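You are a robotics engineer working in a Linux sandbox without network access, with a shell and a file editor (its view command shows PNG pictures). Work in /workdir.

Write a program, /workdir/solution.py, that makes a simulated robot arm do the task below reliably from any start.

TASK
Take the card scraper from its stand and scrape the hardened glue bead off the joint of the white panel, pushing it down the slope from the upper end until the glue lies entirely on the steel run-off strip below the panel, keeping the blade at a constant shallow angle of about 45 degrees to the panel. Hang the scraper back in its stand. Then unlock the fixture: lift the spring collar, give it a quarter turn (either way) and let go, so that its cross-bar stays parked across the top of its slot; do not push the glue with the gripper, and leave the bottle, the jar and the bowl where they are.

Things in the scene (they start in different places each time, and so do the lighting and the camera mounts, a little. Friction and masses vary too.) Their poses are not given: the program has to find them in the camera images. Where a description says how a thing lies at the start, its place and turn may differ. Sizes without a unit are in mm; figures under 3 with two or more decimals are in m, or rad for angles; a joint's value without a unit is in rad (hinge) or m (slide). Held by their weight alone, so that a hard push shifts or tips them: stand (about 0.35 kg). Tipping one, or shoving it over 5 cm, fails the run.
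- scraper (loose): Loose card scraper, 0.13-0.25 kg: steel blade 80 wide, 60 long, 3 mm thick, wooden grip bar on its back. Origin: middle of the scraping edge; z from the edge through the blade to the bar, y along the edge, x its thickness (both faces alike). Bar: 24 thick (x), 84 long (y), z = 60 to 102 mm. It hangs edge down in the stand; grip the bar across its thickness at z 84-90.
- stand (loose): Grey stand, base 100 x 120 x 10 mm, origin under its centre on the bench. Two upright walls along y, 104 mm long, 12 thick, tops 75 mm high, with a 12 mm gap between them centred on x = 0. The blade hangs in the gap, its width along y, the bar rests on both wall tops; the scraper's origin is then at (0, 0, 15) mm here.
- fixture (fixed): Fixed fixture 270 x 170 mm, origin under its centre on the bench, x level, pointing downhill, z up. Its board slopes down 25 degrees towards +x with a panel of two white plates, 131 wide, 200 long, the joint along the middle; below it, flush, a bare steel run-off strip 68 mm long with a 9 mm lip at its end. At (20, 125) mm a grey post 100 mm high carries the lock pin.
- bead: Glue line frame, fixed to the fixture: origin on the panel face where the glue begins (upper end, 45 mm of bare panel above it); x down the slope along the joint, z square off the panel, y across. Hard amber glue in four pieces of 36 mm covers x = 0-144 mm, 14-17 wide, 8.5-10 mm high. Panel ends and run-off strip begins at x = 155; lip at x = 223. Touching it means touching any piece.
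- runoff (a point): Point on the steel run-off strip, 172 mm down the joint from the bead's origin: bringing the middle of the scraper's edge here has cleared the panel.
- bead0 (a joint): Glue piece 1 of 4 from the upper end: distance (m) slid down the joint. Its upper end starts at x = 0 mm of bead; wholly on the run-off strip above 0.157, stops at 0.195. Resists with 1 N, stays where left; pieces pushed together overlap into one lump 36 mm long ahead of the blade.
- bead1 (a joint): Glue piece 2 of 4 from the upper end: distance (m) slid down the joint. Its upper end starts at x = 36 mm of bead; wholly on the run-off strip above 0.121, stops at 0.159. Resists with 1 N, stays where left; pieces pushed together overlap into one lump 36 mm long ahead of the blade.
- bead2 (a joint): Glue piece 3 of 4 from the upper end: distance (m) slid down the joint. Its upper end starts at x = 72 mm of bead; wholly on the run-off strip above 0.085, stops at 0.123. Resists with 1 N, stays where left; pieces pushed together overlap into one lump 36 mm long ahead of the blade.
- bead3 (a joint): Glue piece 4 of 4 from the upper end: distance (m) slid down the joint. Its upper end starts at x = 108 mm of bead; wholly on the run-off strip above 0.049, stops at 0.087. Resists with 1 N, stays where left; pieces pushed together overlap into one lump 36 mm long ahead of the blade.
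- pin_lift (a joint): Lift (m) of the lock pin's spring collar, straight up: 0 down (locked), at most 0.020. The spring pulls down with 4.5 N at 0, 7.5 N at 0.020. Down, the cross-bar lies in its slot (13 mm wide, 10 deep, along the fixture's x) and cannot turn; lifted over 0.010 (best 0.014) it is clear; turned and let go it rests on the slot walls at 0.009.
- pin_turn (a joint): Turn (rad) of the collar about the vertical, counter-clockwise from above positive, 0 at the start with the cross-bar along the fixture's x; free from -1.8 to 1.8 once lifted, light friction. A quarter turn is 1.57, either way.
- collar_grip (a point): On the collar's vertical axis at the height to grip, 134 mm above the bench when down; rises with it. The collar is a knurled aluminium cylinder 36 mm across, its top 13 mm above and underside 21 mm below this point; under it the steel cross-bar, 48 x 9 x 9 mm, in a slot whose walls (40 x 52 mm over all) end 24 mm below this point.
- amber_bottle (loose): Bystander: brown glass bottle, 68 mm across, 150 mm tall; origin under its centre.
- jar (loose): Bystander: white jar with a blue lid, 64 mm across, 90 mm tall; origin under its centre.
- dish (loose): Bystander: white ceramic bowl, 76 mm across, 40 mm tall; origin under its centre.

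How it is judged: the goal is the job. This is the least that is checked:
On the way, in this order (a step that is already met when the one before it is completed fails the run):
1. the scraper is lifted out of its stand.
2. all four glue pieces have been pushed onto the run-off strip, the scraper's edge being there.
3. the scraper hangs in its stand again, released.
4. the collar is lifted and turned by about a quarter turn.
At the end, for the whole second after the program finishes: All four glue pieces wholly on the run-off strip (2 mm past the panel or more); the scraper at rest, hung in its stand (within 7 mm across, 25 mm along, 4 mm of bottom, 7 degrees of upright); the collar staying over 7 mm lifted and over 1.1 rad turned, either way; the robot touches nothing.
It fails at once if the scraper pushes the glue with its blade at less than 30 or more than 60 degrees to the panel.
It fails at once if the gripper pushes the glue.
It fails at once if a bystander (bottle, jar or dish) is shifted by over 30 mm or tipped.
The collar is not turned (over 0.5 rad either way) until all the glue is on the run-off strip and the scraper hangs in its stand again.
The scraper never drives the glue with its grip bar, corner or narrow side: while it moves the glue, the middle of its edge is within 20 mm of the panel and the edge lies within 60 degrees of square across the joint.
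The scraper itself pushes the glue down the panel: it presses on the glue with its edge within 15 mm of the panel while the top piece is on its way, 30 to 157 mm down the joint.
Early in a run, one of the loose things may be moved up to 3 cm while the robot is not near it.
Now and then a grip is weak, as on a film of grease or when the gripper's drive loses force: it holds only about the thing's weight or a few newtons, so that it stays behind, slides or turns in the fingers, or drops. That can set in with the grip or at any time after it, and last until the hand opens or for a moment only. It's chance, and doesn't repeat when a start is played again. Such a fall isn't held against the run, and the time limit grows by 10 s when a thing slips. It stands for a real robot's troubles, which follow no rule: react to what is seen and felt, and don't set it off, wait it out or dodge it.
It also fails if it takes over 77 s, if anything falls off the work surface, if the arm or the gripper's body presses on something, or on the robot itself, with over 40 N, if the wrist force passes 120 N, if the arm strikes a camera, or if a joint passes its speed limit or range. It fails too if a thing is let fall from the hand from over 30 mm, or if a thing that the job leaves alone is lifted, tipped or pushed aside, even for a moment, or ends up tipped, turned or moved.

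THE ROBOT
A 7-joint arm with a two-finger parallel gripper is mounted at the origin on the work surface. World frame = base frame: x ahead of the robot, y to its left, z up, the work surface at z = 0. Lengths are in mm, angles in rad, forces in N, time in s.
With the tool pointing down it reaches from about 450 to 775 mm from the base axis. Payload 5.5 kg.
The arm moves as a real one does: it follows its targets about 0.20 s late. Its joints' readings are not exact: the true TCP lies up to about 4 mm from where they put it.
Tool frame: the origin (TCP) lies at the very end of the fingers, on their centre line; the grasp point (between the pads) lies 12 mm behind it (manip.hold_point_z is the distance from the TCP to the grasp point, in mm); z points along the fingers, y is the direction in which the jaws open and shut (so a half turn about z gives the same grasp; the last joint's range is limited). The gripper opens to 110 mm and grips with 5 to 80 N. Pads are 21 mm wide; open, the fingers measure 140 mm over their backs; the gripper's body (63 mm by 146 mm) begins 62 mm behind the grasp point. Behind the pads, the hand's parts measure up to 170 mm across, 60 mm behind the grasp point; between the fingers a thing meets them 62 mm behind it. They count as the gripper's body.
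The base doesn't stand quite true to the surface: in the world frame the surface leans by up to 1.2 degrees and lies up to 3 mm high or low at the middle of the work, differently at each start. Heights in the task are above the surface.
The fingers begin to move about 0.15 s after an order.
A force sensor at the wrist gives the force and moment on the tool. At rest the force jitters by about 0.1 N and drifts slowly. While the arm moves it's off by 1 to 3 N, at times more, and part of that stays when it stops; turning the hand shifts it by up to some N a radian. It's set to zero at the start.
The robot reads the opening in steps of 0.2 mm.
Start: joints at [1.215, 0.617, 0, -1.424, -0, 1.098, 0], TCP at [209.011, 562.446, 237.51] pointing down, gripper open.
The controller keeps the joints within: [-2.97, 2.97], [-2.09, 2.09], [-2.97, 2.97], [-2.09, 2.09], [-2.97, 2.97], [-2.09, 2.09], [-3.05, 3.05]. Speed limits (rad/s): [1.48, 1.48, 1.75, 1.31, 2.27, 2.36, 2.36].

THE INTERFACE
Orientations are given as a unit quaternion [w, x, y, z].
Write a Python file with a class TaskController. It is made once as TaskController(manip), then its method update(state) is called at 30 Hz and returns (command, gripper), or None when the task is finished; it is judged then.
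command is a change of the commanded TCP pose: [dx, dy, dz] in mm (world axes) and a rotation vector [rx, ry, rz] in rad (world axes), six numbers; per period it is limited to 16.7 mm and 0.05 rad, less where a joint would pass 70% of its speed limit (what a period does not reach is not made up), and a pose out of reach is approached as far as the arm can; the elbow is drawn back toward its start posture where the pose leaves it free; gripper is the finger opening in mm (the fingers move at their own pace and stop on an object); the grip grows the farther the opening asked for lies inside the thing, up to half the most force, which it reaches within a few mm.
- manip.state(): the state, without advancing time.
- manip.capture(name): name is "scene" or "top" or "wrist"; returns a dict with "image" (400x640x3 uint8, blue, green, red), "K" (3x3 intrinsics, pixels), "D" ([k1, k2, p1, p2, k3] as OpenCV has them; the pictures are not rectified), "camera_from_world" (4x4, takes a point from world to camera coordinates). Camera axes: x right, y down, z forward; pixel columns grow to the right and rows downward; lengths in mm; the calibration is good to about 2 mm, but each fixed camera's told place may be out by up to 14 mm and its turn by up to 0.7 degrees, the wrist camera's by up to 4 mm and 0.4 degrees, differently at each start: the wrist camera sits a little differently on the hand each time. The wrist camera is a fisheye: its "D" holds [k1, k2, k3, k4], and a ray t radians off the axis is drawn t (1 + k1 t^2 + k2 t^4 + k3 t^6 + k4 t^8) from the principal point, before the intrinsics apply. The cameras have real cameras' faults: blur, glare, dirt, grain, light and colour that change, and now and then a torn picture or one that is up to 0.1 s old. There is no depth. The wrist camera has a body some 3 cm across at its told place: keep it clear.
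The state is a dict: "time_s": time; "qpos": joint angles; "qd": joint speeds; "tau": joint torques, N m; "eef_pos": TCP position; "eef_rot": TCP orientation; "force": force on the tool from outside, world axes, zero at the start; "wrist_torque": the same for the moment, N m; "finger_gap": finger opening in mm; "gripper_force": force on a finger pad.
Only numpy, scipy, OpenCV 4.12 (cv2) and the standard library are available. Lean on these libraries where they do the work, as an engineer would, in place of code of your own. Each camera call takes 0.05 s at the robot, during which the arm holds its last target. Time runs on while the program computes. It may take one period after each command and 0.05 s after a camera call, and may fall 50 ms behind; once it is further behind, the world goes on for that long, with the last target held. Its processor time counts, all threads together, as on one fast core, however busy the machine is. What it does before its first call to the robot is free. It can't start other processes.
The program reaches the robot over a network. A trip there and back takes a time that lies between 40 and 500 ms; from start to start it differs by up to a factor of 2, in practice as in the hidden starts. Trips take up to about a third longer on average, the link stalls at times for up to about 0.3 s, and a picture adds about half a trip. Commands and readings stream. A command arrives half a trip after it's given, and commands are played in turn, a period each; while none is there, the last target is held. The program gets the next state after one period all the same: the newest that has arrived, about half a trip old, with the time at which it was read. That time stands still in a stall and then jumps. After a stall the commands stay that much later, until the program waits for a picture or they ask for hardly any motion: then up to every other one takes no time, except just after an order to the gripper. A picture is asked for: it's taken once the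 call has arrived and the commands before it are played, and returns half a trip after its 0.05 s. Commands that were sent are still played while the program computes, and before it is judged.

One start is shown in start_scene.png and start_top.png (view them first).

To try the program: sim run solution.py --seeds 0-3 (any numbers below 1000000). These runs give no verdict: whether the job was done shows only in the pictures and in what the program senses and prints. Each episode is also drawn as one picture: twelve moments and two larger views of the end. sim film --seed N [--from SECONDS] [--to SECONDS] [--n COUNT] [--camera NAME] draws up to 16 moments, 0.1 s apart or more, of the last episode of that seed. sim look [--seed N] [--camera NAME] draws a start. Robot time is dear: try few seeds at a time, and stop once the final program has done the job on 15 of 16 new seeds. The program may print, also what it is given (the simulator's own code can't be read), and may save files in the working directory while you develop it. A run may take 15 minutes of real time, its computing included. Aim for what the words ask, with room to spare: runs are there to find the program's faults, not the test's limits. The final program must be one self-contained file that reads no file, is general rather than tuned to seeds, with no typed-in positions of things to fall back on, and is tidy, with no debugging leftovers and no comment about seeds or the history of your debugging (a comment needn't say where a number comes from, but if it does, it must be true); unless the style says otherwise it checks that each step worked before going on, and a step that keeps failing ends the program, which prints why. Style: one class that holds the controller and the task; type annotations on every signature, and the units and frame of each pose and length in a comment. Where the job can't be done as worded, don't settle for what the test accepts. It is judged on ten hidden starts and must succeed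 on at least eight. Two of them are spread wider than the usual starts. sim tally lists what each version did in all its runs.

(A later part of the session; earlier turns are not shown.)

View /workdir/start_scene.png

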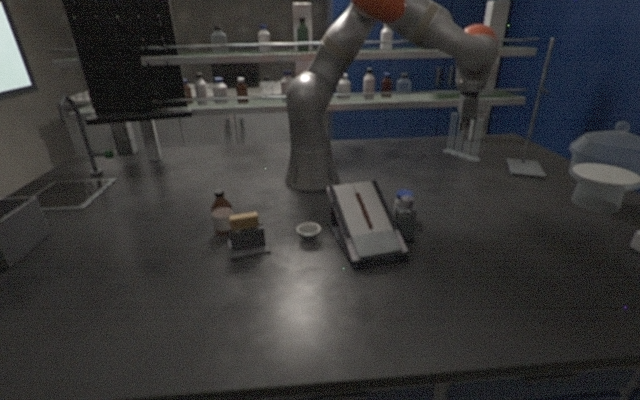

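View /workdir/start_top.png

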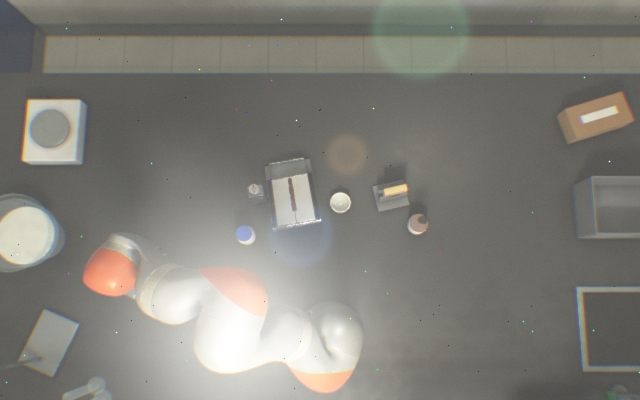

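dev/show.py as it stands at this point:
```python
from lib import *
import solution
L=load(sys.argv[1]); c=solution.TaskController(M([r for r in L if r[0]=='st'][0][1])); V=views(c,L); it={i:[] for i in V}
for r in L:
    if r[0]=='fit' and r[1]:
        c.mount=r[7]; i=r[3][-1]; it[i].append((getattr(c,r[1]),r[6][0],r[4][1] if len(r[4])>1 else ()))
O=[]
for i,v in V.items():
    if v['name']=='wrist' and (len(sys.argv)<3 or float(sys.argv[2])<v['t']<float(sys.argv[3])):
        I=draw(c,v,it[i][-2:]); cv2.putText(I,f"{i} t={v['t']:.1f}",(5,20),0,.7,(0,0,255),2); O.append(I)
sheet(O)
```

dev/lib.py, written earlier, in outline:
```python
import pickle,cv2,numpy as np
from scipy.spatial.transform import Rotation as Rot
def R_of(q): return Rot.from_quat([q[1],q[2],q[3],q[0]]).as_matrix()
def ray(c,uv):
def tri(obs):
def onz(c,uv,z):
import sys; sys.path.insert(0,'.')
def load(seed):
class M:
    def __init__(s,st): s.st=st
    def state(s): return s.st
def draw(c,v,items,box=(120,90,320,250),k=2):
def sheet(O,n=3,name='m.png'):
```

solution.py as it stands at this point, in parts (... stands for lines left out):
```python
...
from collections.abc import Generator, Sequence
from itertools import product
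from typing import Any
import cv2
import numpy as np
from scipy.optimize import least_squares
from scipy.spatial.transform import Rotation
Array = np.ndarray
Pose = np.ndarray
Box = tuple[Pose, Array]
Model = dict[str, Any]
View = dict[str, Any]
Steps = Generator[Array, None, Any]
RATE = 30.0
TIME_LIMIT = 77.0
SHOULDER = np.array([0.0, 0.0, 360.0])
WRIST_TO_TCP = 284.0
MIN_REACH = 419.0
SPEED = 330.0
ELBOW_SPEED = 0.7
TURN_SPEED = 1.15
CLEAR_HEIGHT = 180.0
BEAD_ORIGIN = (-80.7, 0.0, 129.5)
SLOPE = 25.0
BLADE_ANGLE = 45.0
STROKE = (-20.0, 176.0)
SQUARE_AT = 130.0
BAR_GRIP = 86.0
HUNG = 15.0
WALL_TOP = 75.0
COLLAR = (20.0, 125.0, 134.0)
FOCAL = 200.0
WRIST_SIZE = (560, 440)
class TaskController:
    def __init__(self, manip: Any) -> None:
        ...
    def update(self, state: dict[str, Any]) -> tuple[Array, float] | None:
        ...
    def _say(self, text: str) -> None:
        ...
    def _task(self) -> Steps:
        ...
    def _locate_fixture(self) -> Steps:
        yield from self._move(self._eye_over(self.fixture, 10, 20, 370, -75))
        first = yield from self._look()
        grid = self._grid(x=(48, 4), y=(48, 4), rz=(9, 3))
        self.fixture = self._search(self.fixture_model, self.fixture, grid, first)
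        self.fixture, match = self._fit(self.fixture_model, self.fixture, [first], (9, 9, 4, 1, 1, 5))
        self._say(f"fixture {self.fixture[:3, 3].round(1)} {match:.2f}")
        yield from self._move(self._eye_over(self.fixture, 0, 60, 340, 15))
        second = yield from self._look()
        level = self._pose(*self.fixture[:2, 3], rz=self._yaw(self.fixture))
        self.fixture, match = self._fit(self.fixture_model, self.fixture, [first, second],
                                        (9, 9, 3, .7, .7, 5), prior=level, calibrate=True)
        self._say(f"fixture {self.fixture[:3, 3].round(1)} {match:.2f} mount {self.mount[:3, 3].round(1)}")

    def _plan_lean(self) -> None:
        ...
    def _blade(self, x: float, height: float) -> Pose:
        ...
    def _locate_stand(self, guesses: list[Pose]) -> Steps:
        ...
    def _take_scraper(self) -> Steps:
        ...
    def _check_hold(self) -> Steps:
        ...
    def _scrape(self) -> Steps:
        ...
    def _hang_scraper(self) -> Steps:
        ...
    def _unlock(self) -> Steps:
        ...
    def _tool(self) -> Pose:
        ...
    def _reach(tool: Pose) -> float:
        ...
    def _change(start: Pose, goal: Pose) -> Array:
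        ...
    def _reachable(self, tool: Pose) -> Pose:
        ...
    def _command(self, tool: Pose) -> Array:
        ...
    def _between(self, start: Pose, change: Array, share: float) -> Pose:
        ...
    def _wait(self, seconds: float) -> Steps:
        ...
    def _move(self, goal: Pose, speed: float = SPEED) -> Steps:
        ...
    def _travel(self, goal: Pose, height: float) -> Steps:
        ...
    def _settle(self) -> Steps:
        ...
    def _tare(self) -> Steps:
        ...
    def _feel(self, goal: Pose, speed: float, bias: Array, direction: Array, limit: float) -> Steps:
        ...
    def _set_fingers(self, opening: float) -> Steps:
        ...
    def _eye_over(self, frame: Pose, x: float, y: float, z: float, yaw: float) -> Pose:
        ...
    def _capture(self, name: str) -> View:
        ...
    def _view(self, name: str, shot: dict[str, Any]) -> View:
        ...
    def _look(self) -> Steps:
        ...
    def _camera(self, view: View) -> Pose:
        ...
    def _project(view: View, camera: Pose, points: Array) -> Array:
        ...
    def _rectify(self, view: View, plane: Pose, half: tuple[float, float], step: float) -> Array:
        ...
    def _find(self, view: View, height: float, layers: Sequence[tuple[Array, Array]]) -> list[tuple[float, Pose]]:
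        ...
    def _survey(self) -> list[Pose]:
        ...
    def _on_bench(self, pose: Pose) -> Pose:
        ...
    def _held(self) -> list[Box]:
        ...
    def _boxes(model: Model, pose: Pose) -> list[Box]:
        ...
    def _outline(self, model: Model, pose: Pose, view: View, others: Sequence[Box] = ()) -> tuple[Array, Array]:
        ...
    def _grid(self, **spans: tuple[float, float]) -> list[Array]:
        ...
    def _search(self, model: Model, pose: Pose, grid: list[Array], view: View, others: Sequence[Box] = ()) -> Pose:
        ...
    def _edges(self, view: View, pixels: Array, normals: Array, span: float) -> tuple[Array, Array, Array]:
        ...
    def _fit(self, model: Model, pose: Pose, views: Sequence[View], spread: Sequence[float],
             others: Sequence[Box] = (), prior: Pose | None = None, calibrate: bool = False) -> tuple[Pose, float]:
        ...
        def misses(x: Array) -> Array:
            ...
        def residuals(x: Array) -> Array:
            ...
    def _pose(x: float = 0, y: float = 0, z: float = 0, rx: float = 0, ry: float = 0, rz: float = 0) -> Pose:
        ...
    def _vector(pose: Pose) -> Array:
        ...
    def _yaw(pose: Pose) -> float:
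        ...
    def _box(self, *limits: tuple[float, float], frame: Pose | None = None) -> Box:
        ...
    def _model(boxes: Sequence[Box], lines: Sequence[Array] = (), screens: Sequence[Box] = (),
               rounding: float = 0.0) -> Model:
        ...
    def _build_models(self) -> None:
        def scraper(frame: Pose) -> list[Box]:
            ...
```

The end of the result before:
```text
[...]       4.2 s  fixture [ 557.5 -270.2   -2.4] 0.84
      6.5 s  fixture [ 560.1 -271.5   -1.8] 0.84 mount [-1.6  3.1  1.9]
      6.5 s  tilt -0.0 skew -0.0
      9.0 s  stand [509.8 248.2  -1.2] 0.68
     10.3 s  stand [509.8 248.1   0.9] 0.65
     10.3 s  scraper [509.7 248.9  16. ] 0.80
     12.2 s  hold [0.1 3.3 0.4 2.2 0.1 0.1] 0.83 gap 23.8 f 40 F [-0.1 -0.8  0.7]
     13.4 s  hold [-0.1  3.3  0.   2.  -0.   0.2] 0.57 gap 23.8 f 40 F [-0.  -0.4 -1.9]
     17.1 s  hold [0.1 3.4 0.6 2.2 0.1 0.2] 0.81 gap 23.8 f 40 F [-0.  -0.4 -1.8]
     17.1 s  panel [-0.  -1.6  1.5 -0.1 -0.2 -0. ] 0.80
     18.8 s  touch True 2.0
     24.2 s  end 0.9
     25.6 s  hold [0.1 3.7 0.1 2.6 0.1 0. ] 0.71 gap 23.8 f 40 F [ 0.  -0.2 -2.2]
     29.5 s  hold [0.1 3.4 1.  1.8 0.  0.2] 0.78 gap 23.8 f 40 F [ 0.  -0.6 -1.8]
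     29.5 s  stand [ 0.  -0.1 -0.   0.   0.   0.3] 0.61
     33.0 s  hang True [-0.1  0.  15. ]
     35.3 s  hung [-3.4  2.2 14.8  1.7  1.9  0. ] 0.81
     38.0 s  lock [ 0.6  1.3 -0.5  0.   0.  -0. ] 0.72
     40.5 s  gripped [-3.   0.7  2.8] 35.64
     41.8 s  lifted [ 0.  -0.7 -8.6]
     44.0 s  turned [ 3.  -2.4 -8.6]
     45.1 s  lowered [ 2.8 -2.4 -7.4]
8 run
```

```bash
cd /workdir; python3 dev/show.py 7; cp m.png m1.png; cat > dev/hand.py <<'E'
from lib import *
import solution
O=[]
for seed in range(1,11):
    L=load(seed); c=solution.TaskController(M([r for r in L if r[0]=='st'][0][1])); V=views(c,L)
    O.append(np.vstack([cv2.resize(V[i]['image'][190:345,205:300].clip(0,255).astype('u1'),None,fx=2,fy=2) for i in (5,6,7,8,9)]))
cv2.imwrite('m.png',np.hstack(O))
E
python3 dev/hand.py
```

View /workdir/m1.png

View /workdir/m.png

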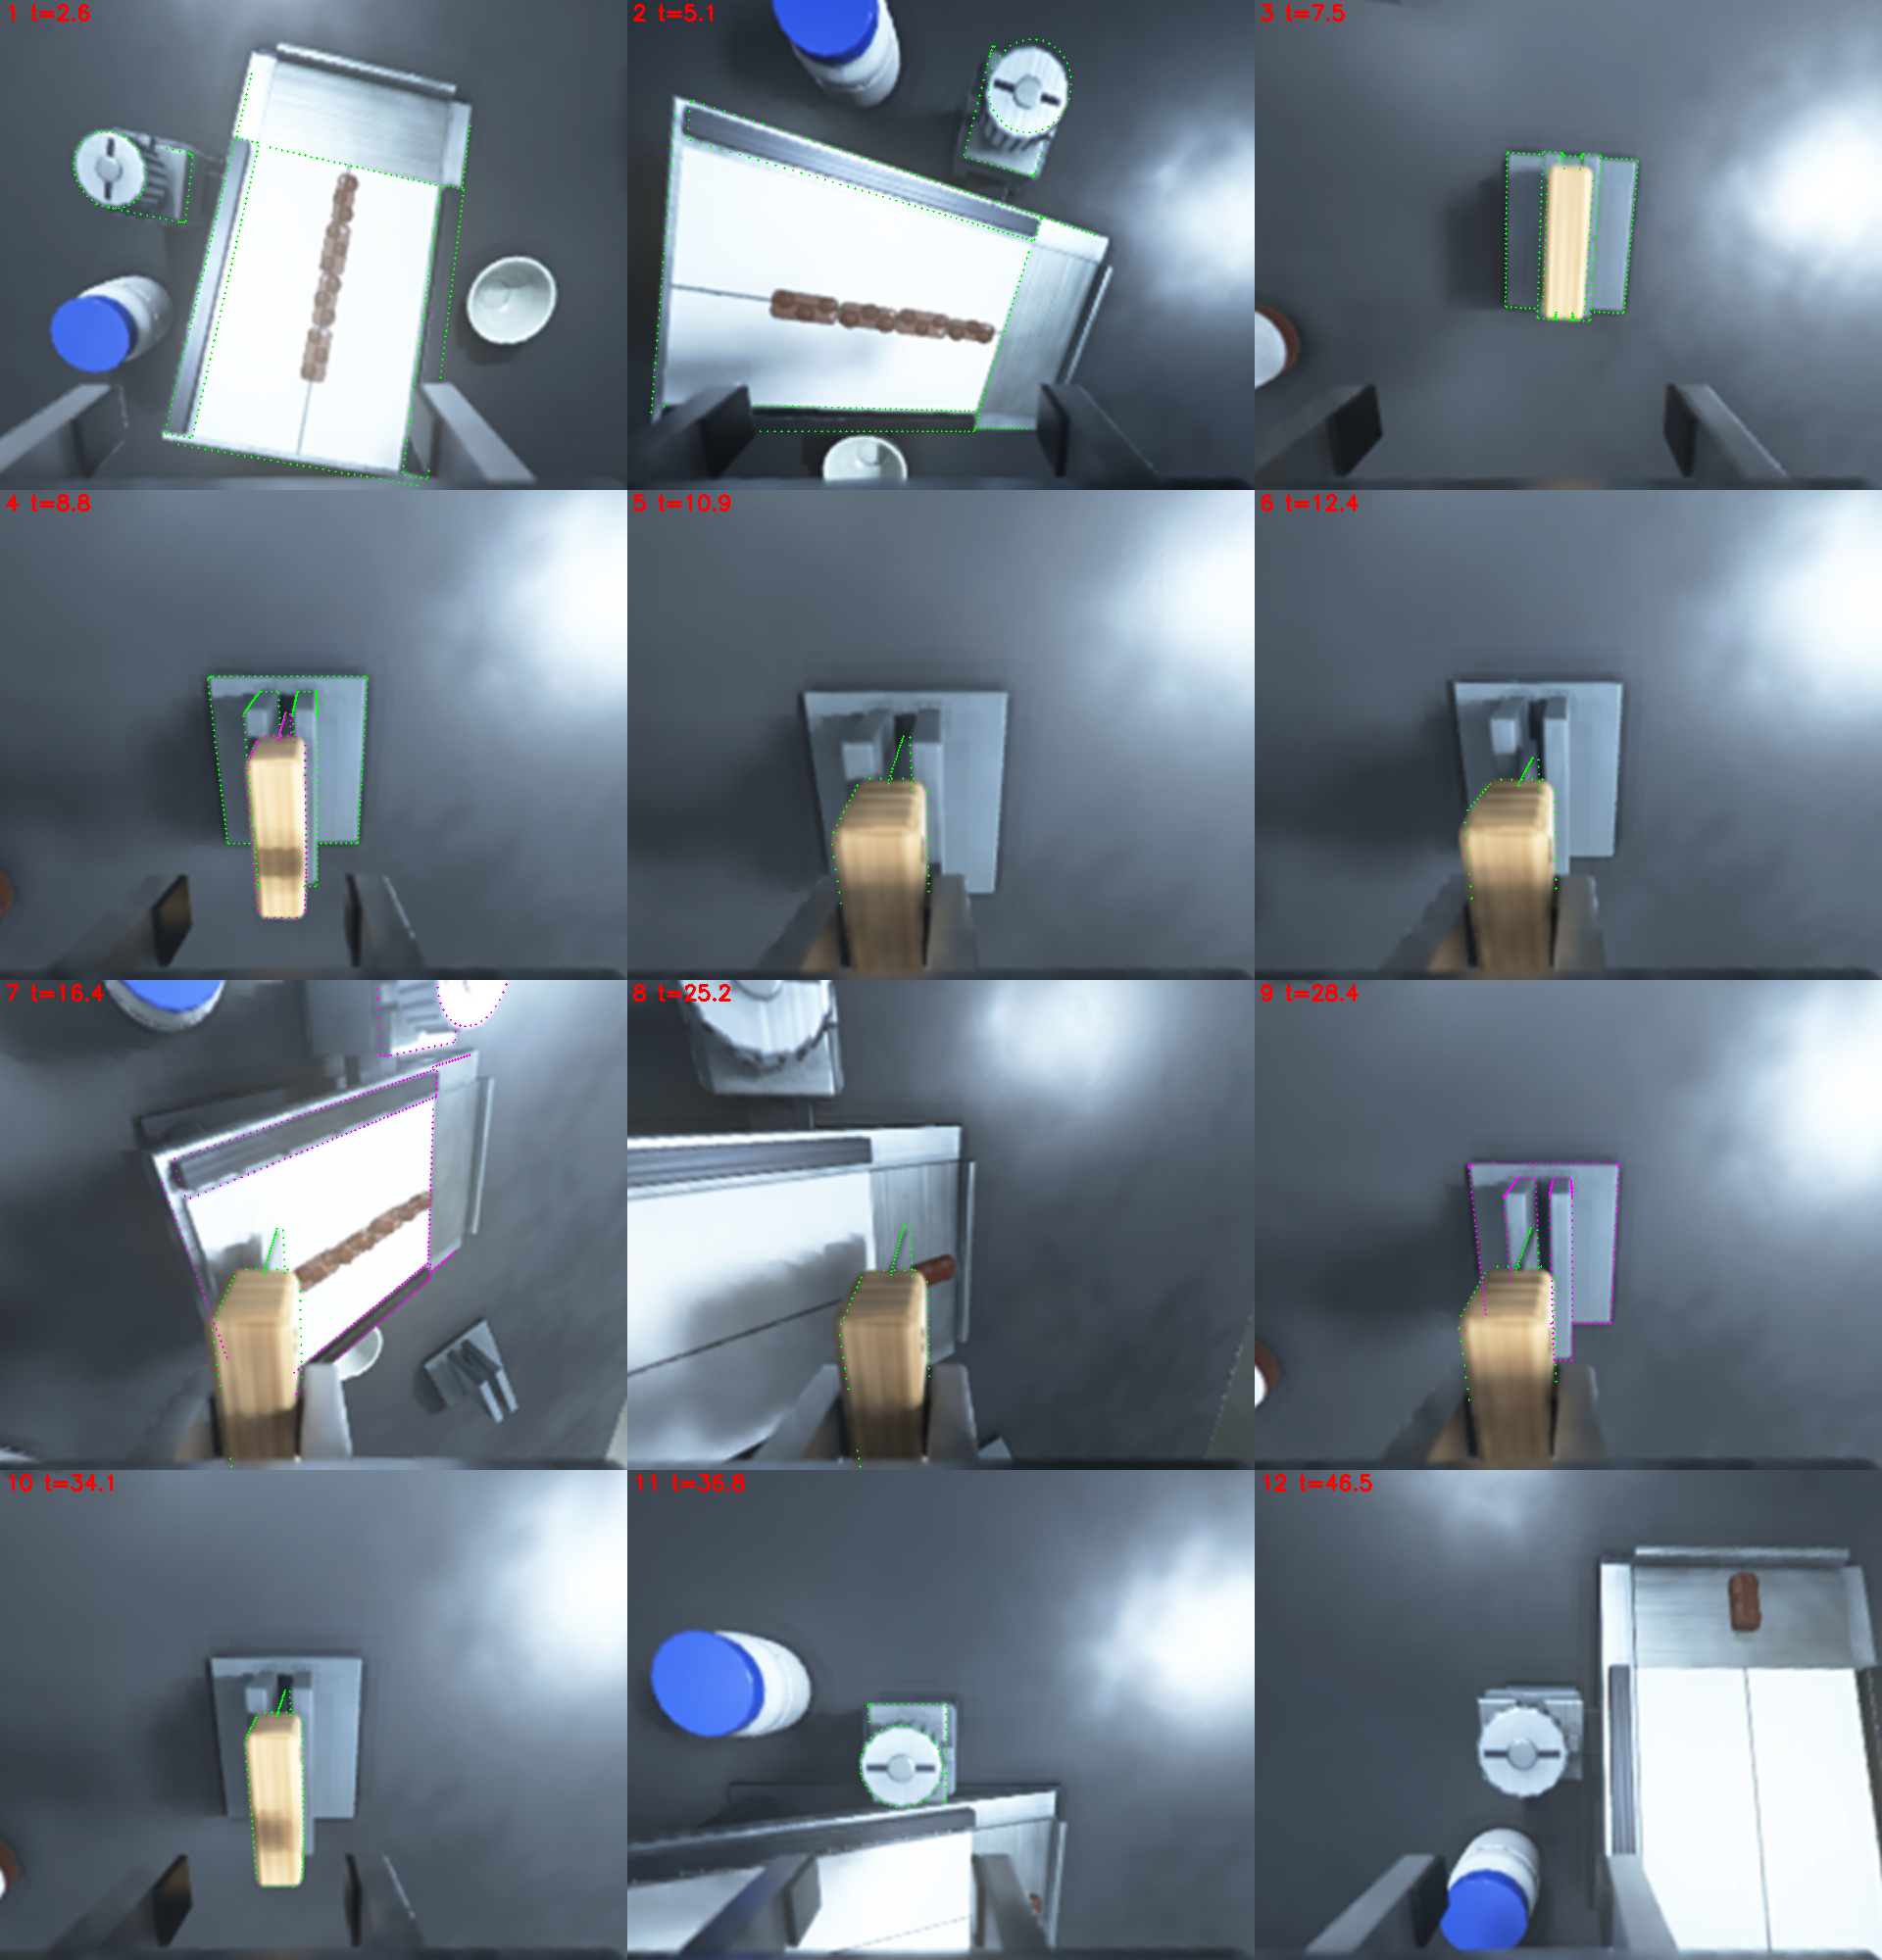

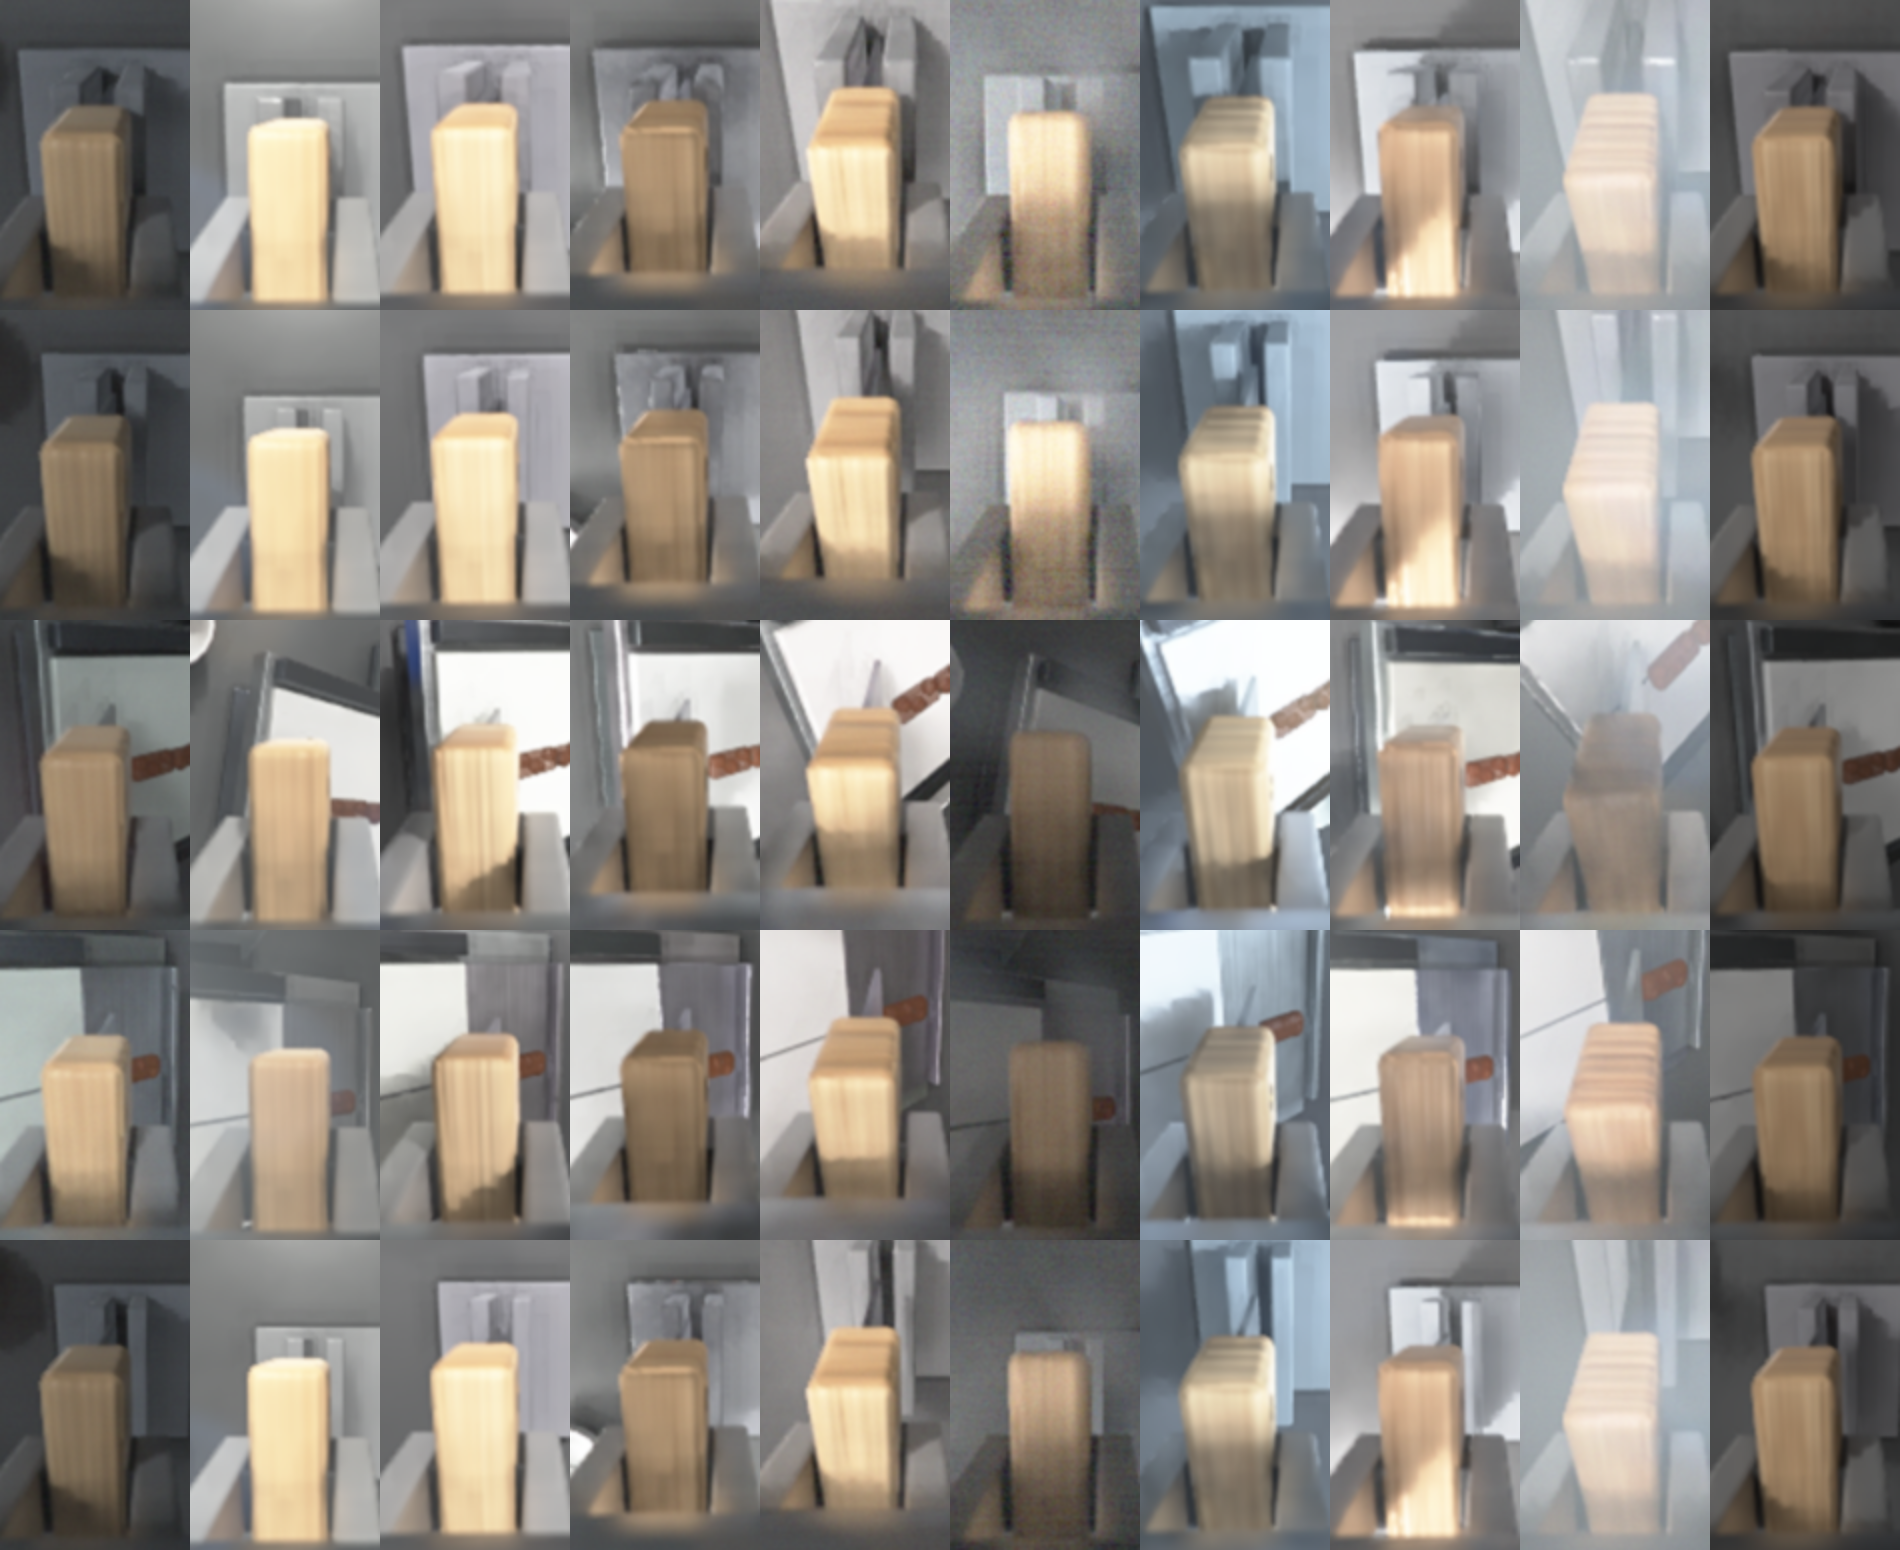

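```bash
cd /workdir; cat > dev/carve.py <<'E'
from lib import *
import solution
A=B=C=0;n=0
for seed in (1,2,3,4,5,6,8,9,10):
    L=load(seed); c=solution.TaskController(M([r for r in L if r[0]=='st'][0][1])); V=views(c,L)
    fits=[r for r in L if r[0]=='fit' and r[1]=='fixture_model']; c.mount=fits[1][7]
    for i,F in ((1,fits[1][6][0]),(2,fits[1][6][0]),(7,fits[2][6][0]),(12,fits[1][6][0]),(8,fits[2][6][0])):
        v=V[i]; g=np.sqrt(sum((cv2.Sobel(v['image'],-1,*o)**2).sum(2) for o in((1,0),(0,1)))); g=np.sqrt(g); g[335:]=0
        def acc(T,U,W,S,order):
            u,w,s=np.meshgrid(U,W,S); P=np.stack([(u,w,s)[k] for k in order],-1).reshape(-1,3)
            px=c._project(v,c._camera(v)@T,P).astype('f4').reshape(len(W),-1,2)
            return cv2.remap(g,px,None,cv2.INTER_LINEAR).reshape(u.shape).mean(2)
        Z=np.arange(20,-20,-.25)
        A=A+np.vstack([acc(F@c.bead,np.arange(-100,100,.25),Z,S,(2,0,1)) for S in(np.arange(-40,150,10),np.arange(165,215,4))])
        B=B+np.vstack([acc(F@c.bead,np.r_[np.arange(-80,-20,.25),np.arange(120,260,.25)],Z,S,(0,2,1)) for S in(np.r_[20:60:4,-60:-20:4],np.r_[70:80:2,-80:-70:2])])
I=np.vstack([A,B]); I=cv2.applyColorMap(cv2.normalize(I,None,0,255,cv2.NORM_MINMAX).astype('u1'),cv2.COLORMAP_INFERNO); I=cv2.resize(I,None,fx=2,fy=2)
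for y in range(0,1280,40):
    for x in range(0,1600,40): cv2.circle(I,(x,y),2 if y%320==160 else 1,(0,255,0),-1)
for x in range(0,1600,80):
    cv2.putText(I,str(x//8-100),(x-12,20),0,.5,(255,255,255)); cv2.putText(I,str(x//8-80 if x<480 else x//8+60),(x-12,660),0,.5,(255,255,255))
cv2.imwrite('m.png',I)
E
python3 dev/carve.py
```

View /workdir/m.png

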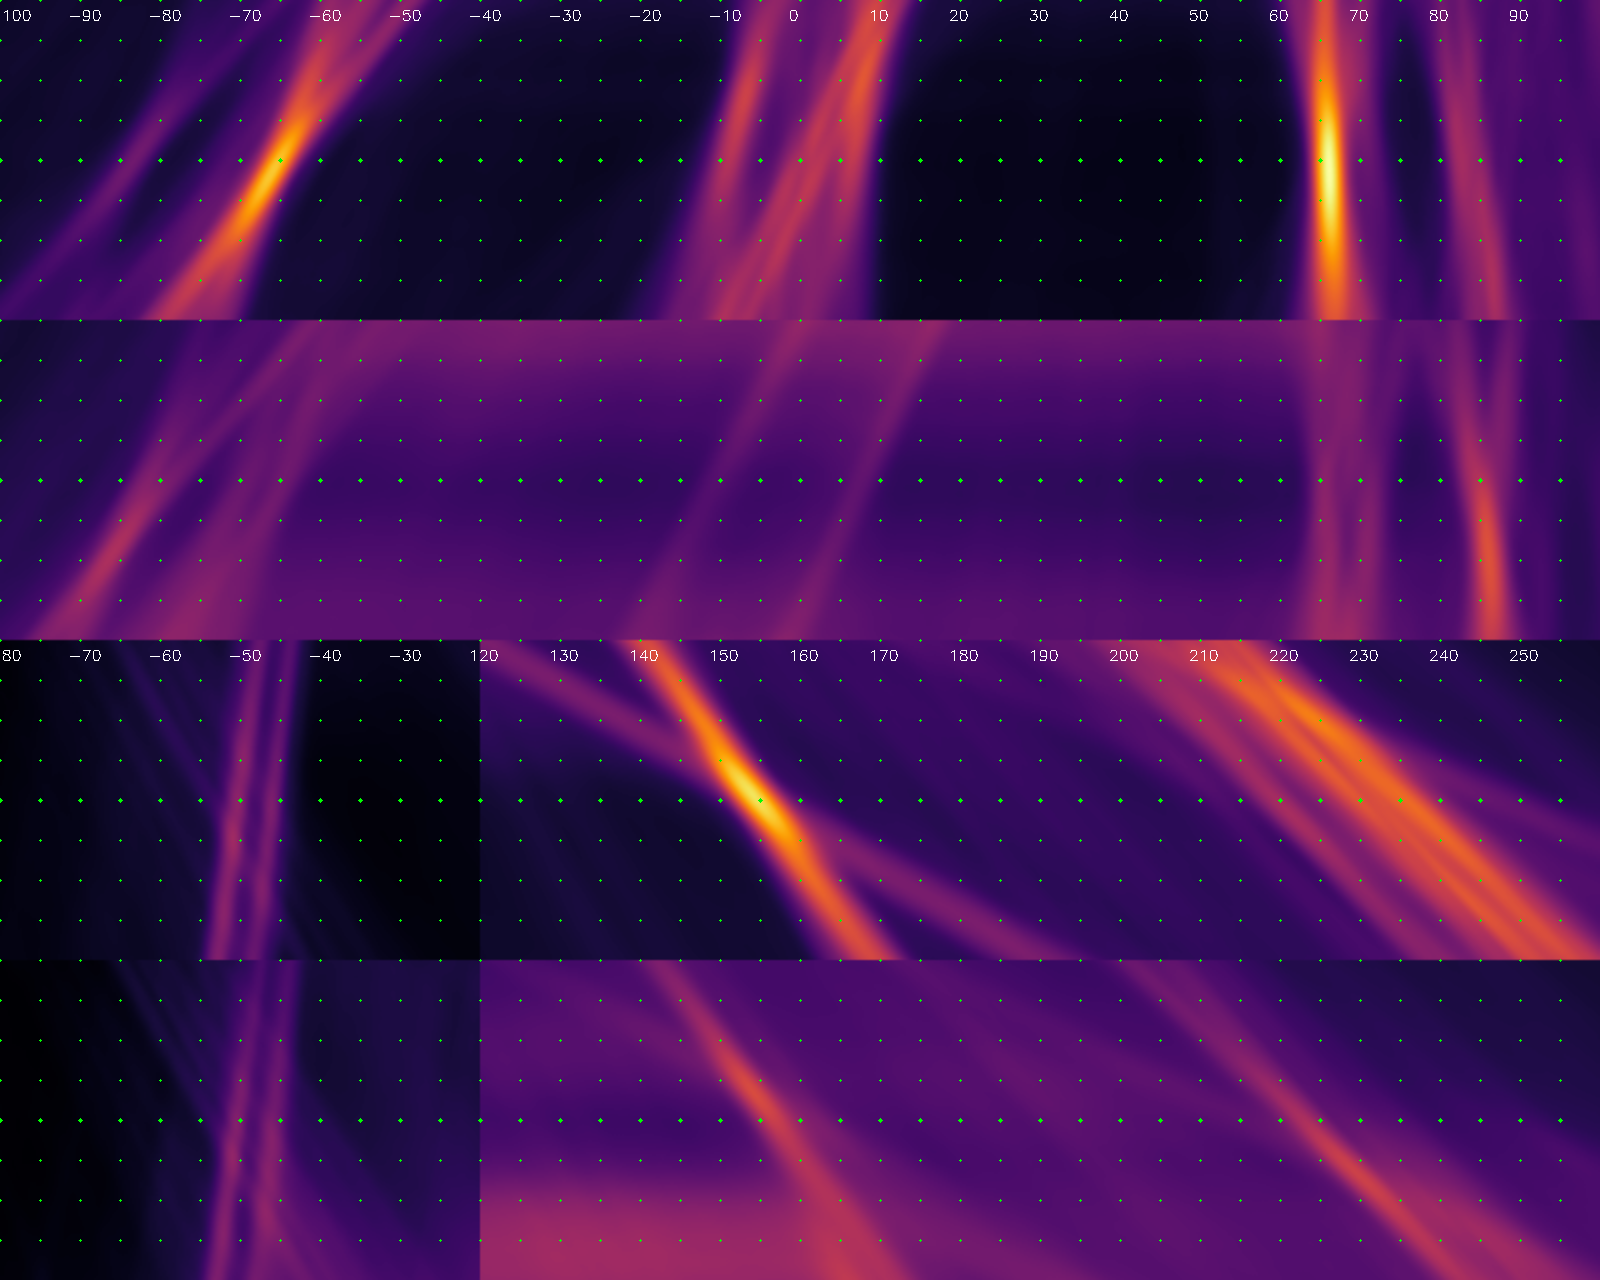

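```bash
cd /workdir; cat > dev/t3.py <<'E'
from lib import *
import solution
D=[]
for seed in range(0,11):
    L=load(seed); c=solution.TaskController(M([r for r in L if r[0]=='st'][0][1])); V=views(c,L)
    D.append((seed,c,V,[r for r in L if r[0]=='fit' and r[1]=='fixture_model']))
def build(c,segs,slot=True):
    axis=c._pose(20,125); a=np.linspace(0,2*np.pi,61); rim=np.c_[18*np.cos(a),18*np.sin(a),np.full(61,13)]+solution.COLLAR
    S=[]
    for p,q in segs:
        S.append((p,q))
        if p[1]*q[1]>0: S.append((np.multiply(p,(1,-1,1)),np.multiply(q,(1,-1,1))))
    lines=[np.linspace(a,b,int(np.linalg.norm(np.subtract(a,b))/4))@c.bead[:3,:3].T+solution.BEAD_ORIGIN for a,b in S]
    scr=[c._box((-18,18),(-18,18),(110,146),frame=axis),c._box((-23,23),(-26,26),(0,100),frame=axis)]
    return c._model([c._box((-20,20),(-26,26),(100,110),frame=axis)],[rim,*lines],scr)
pan=[((-43,65.5,0),(153,65.5,0)),((155,-62,0),(155,62,0)),((-45,-62,0),(-45,62,0)),((-51.5,-80,-6),(-51.5,80,-6)),((160,85,-6),(226,85,-6)),((230,70,-6),(230,83,-6))]
for name,segs in dict(a=pan,b=pan+[((-43,70,4),(153,70,4))],c=pan+[((-48,85,-6),(158,85,-6)),((226,-62,9),(226,62,9))],d=pan+[((-48,85,-6),(158,85,-6)),((-43,70,4),(153,70,4))]).items():
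    print(name); E=[]
    for seed,c,V,fits in D:
        m=build(c,segs); c.mount=np.eye(4)
        F=c._search(m,fits[0][2]@c._pose(14,-22,0,0,0,2),c._grid(x=(48,4),y=(48,4),rz=(9,3)),V[1])
        F,q0=c._fit(m,F,[V[1]],(9,9,4,1,1,5))
        F,q=c._fit(m,F,[V[1],V[2]],(9,9,3,.7,.7,5),prior=c._pose(*F[:2,3],rz=c._yaw(F)),calibrate=True)
        out=[c._vector(F).round(1),f'{q0:.2f} {q:.2f}',c.mount[:3,3].round(1)]
        if seed:
            P,q2=c._fit(c.lock_model,F,[V[11]],(3,3,1,.05,.05,.05)); e=c._vector(np.linalg.inv(F)@P)[:2]
            P,q2=c._fit(m,F,[V[7]],(2,2,2,.2,.2,.2)); e=np.r_[e,c._vector(np.linalg.inv(F)@P)[:3]]; E.append(e); out.append(e.round(1))
        print(seed,*out)
    print(np.mean(E,0),np.std(E,0))
E
python3 dev/t3.py
```

```text
a
0 [ 513.5 -130.8    1.2    0.1    0.6  -15.2] 0.68 0.73 [1.3 2.8 0. ]
1 [582.5 273.8  -1.   -0.2   1.   14.7] 0.79 0.80 [-2.1  2.8  1.4] [-0.2  0.2  0.3  0.5  1.5]
2 [ 584.7 -160.3    0.9    1.4   -0.4  -13.7] 0.87 0.63 [ 1.8  1.1 -0.2] [ 1.1  1.6  4.3 -3.1 -3.7]
3 [578.6 277.6   2.3  -0.3  -0.7   2.9] 0.83 0.79 [ 1.1  0.9 -1.1] [-1.2 -0.3 -0.1  1.5  0.9]
4 [ 607.1 -206.5   -0.1   -0.9    0.5  -13.1] 0.77 0.76 [0.8 1.1 0.4] [-0.1  0.5  1.5 -1.   1.2]
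5 [522.7  98.9  -0.5   0.2   0.4  -6.7] 0.79 0.78 [ 2.  -1.4 -0.1] [-0.7 -0.4 -0.6  1.2  0.7]
6 [576.9 -87.2   2.6  -0.2   0.7  -3.8] 0.82 0.77 [ 2.   1.4 -1.2] [-0.2  0.6  0.2 -2.9 -0.3]
7 [481.9 163.6   2.6  -0.4   0.8  -8.3] 0.55 0.52 [-1.8  2.3 -0.9] [-1.2 -1.6 -0.8  2.5  0.9]
8 [ 519.4 -241.     0.7   -0.6    0.2    9.2] 0.81 0.79 [0.  1.7 0. ] [-0.2  1.1 -1.  -2.   0.3]
9 [511.   91.9   0.2  -0.5   0.8   8.9] 0.87 0.80 [2.4 0.6 0. ] [ 0.3  0.8 -0.3  3.3 -0.1]
10 [ 559.7 -271.8   -2.    -0.3    0.9  -11. ] 0.83 0.81 [-1.2  2.9  2. ] [ 0.2  0.8  0.5 -1.6  1.3]
[-0.22  0.32  0.4  -0.17  0.25] [0.65 0.85 1.47 2.16 1.44]
b
0 [ 513.5 -130.7    1.3    0.1    0.7  -15.1] 0.56 0.64 [ 0.9  2.9 -0. ]
1 [582.4 273.8  -1.   -0.2   1.1  14.7] 0.80 0.75 [-2.1  2.7  1.4] [-0.2  0.2  0.3  0.6  1.4]
2 [ 586.  -159.8   -0.6    0.6   -0.1  -13.2] 0.71 0.62 [0.9 2.4 1. ] [-0.2  0.7  1.1 -2.2 -1.8]
3 [578.7 277.7   2.4  -0.2  -0.8   2.8] 0.77 0.73 [ 1.   0.8 -1.2] [-1.1 -0.3 -0.1  1.5  0.6]
4 [ 607.2 -206.5   -0.1   -0.9    0.4  -13. ] 0.74 0.72 [1.  0.9 0.3] [-0.1  0.5  1.6 -1.1  1.1]
5 [522.7  98.9  -0.5   0.2   0.4  -6.7] 0.73 0.69 [ 2.  -1.4 -0.1] [-0.7 -0.6 -0.6  1.   1. ]
6 [576.8 -87.2   2.6  -0.2   0.7  -3.8] 0.72 0.67 [ 2.   1.5 -1.2] [-0.2  0.6  0.2 -2.9 -0.3]
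7 [483.8 164.6   3.3   0.7  -0.3  -8.6] 0.50 0.59 [-0.9  1.9 -1.5] [-0.5 -0.2 -1.1  1.5 -0.2]
8 [ 519.5 -241.     0.8   -0.5    0.1    9.2] 0.75 0.74 [0.4 1.8 0. ] [-0.2  1.  -1.1 -2.   0.2]
9 [511.   91.9   0.2  -0.5   0.8   8.9] 0.77 0.69 [2.3 0.6 0.1] [ 0.3  0.8 -0.3  3.4 -0.1]
10 [ 559.6 -271.8   -2.    -0.4    0.9  -11. ] 0.75 0.68 [-1.4  3.   2. ] [ 0.2  0.7  0.5 -1.6  1.3]
[-0.27  0.35  0.05 -0.19  0.33] [0.4  0.51 0.84 1.94 0.92]
c
0 [ 514.2 -131.4    1.5    0.     0.1  -15.2] 0.67 0.68 [1.3 3.9 0.2]
1 [583.  274.1  -0.9  -0.1   0.7  14.6] 0.73 0.71 [-1.5  2.9  1.3] [-0.1  0.4  0.8  0.4  1.2]
2 [ 586.5 -159.9   -0.9    0.4   -0.2  -13.1] 0.76 0.69 [1.2 3.3 1.4] [-0.7  0.7  0.9 -2.4 -1.1]
3 [577.8 277.1   1.9  -0.6  -0.2   3.1] 0.71 0.70 [ 1.5  1.2 -0.8] [-1.5 -0.9  0.2  1.7  1.8]
4 [ 606.8 -206.7   -0.1   -1.     0.6  -13. ] 0.83 0.75 [0.8 0.9 0.3] [-0.2  0.4  1.8 -0.7  1.1]
5 [523.   98.8  -0.4   0.3   0.2  -6.7] 0.80 0.75 [ 2.4 -1.5 -0.2] [-0.6 -0.3 -0.3  1.   0.7]
6 [576.9 -87.3   2.7  -0.2   0.7  -3.7] 0.78 0.72 [ 2.1  1.4 -1.3] [-0.3  0.6  0.6 -2.7 -0.4]
7 [482.3 164.1   2.8   0.3   0.4  -8.2] 0.57 0.61 [-0.2  1.6 -1.3] [-1.  -0.8 -1.2  1.8  0.5]
8 [ 519.3 -241.1    1.    -0.6    0.3    9.2] 0.86 0.75 [ 0.5  1.5 -0.2] [-0.4  1.  -0.8 -1.8 -0.1]
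9 [511.5  91.9  -0.   -0.4   0.5   8.9] 0.79 0.71 [2.5 0.7 0.2] [ 0.4  0.9 -0.1  3.6  0.4]
10 [ 559.8 -271.8   -1.9   -0.3    0.8  -11. ] 0.80 0.76 [-1.1  3.   2. ] [ 0.3  0.8  1.  -1.6  1.1]
[-0.41  0.27  0.27 -0.08  0.52] [0.54 0.67 0.86 1.98 0.82]
d
0 [ 513.4 -130.7    1.2    0.2    0.6  -15.1] 0.57 0.62 [1.1 2.9 0.1]
1 [582.4 273.7  -1.1  -0.2   1.1  14.7] 0.73 0.70 [-2.   2.6  1.4] [-0.2  0.1  0.3  0.7  1.6]
2 [ 586.  -160.    -1.1    0.3    0.1  -13.1] 0.64 0.63 [1.  3.2 1.6] [-0.5  0.6  0.4 -2.1 -0.6]
3 [579.  277.9   2.6  -0.1  -1.    2.9] 0.73 0.70 [ 1.1  0.5 -1.5] [-1.  -0.3 -0.1  1.6  0.1]
4 [ 607.1 -206.8   -0.    -1.     0.4  -12.9] 0.76 0.70 [1.  1.  0.3] [-0.   0.3  1.4 -0.9  1.1]
5 [522.7  98.6  -0.9   0.1   0.4  -6.6] 0.74 0.64 [ 1.7 -1.7  0.1] [-0.3 -0.6 -0.5  1.3  1.7]
6 [576.9 -87.3   2.7  -0.3   0.7  -3.7] 0.67 0.63 [ 2.1  1.4 -1.3] [-0.2  0.6 -0.  -2.7 -0.4]
7 [483.8 164.7   3.5   1.2  -0.7  -8.6] 0.49 0.65 [ 0.8  1.  -1.8] [-0.2 -0.2 -1.5  1.  -0.4]
8 [ 519.6 -241.2    1.1   -0.7    0.1    9.3] 0.79 0.72 [ 0.6  1.7 -0.2] [-0.4  0.9 -1.3 -1.9 -0.2]
9 [510.9  91.9  -0.6  -0.4   0.7   8.9] 0.67 0.64 [2.1 0.3 0.4] [ 0.6  0.8  0.5  1.6 -0.7]
10 [ 559.6 -271.9   -2.    -0.4    0.9  -11. ] 0.69 0.66 [-1.3  3.   2.1] [ 0.3  0.7  0.4 -1.6  1.3]
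[-0.2   0.3  -0.04 -0.29  0.34] [0.4  0.5  0.83 1.6  0.91]
```

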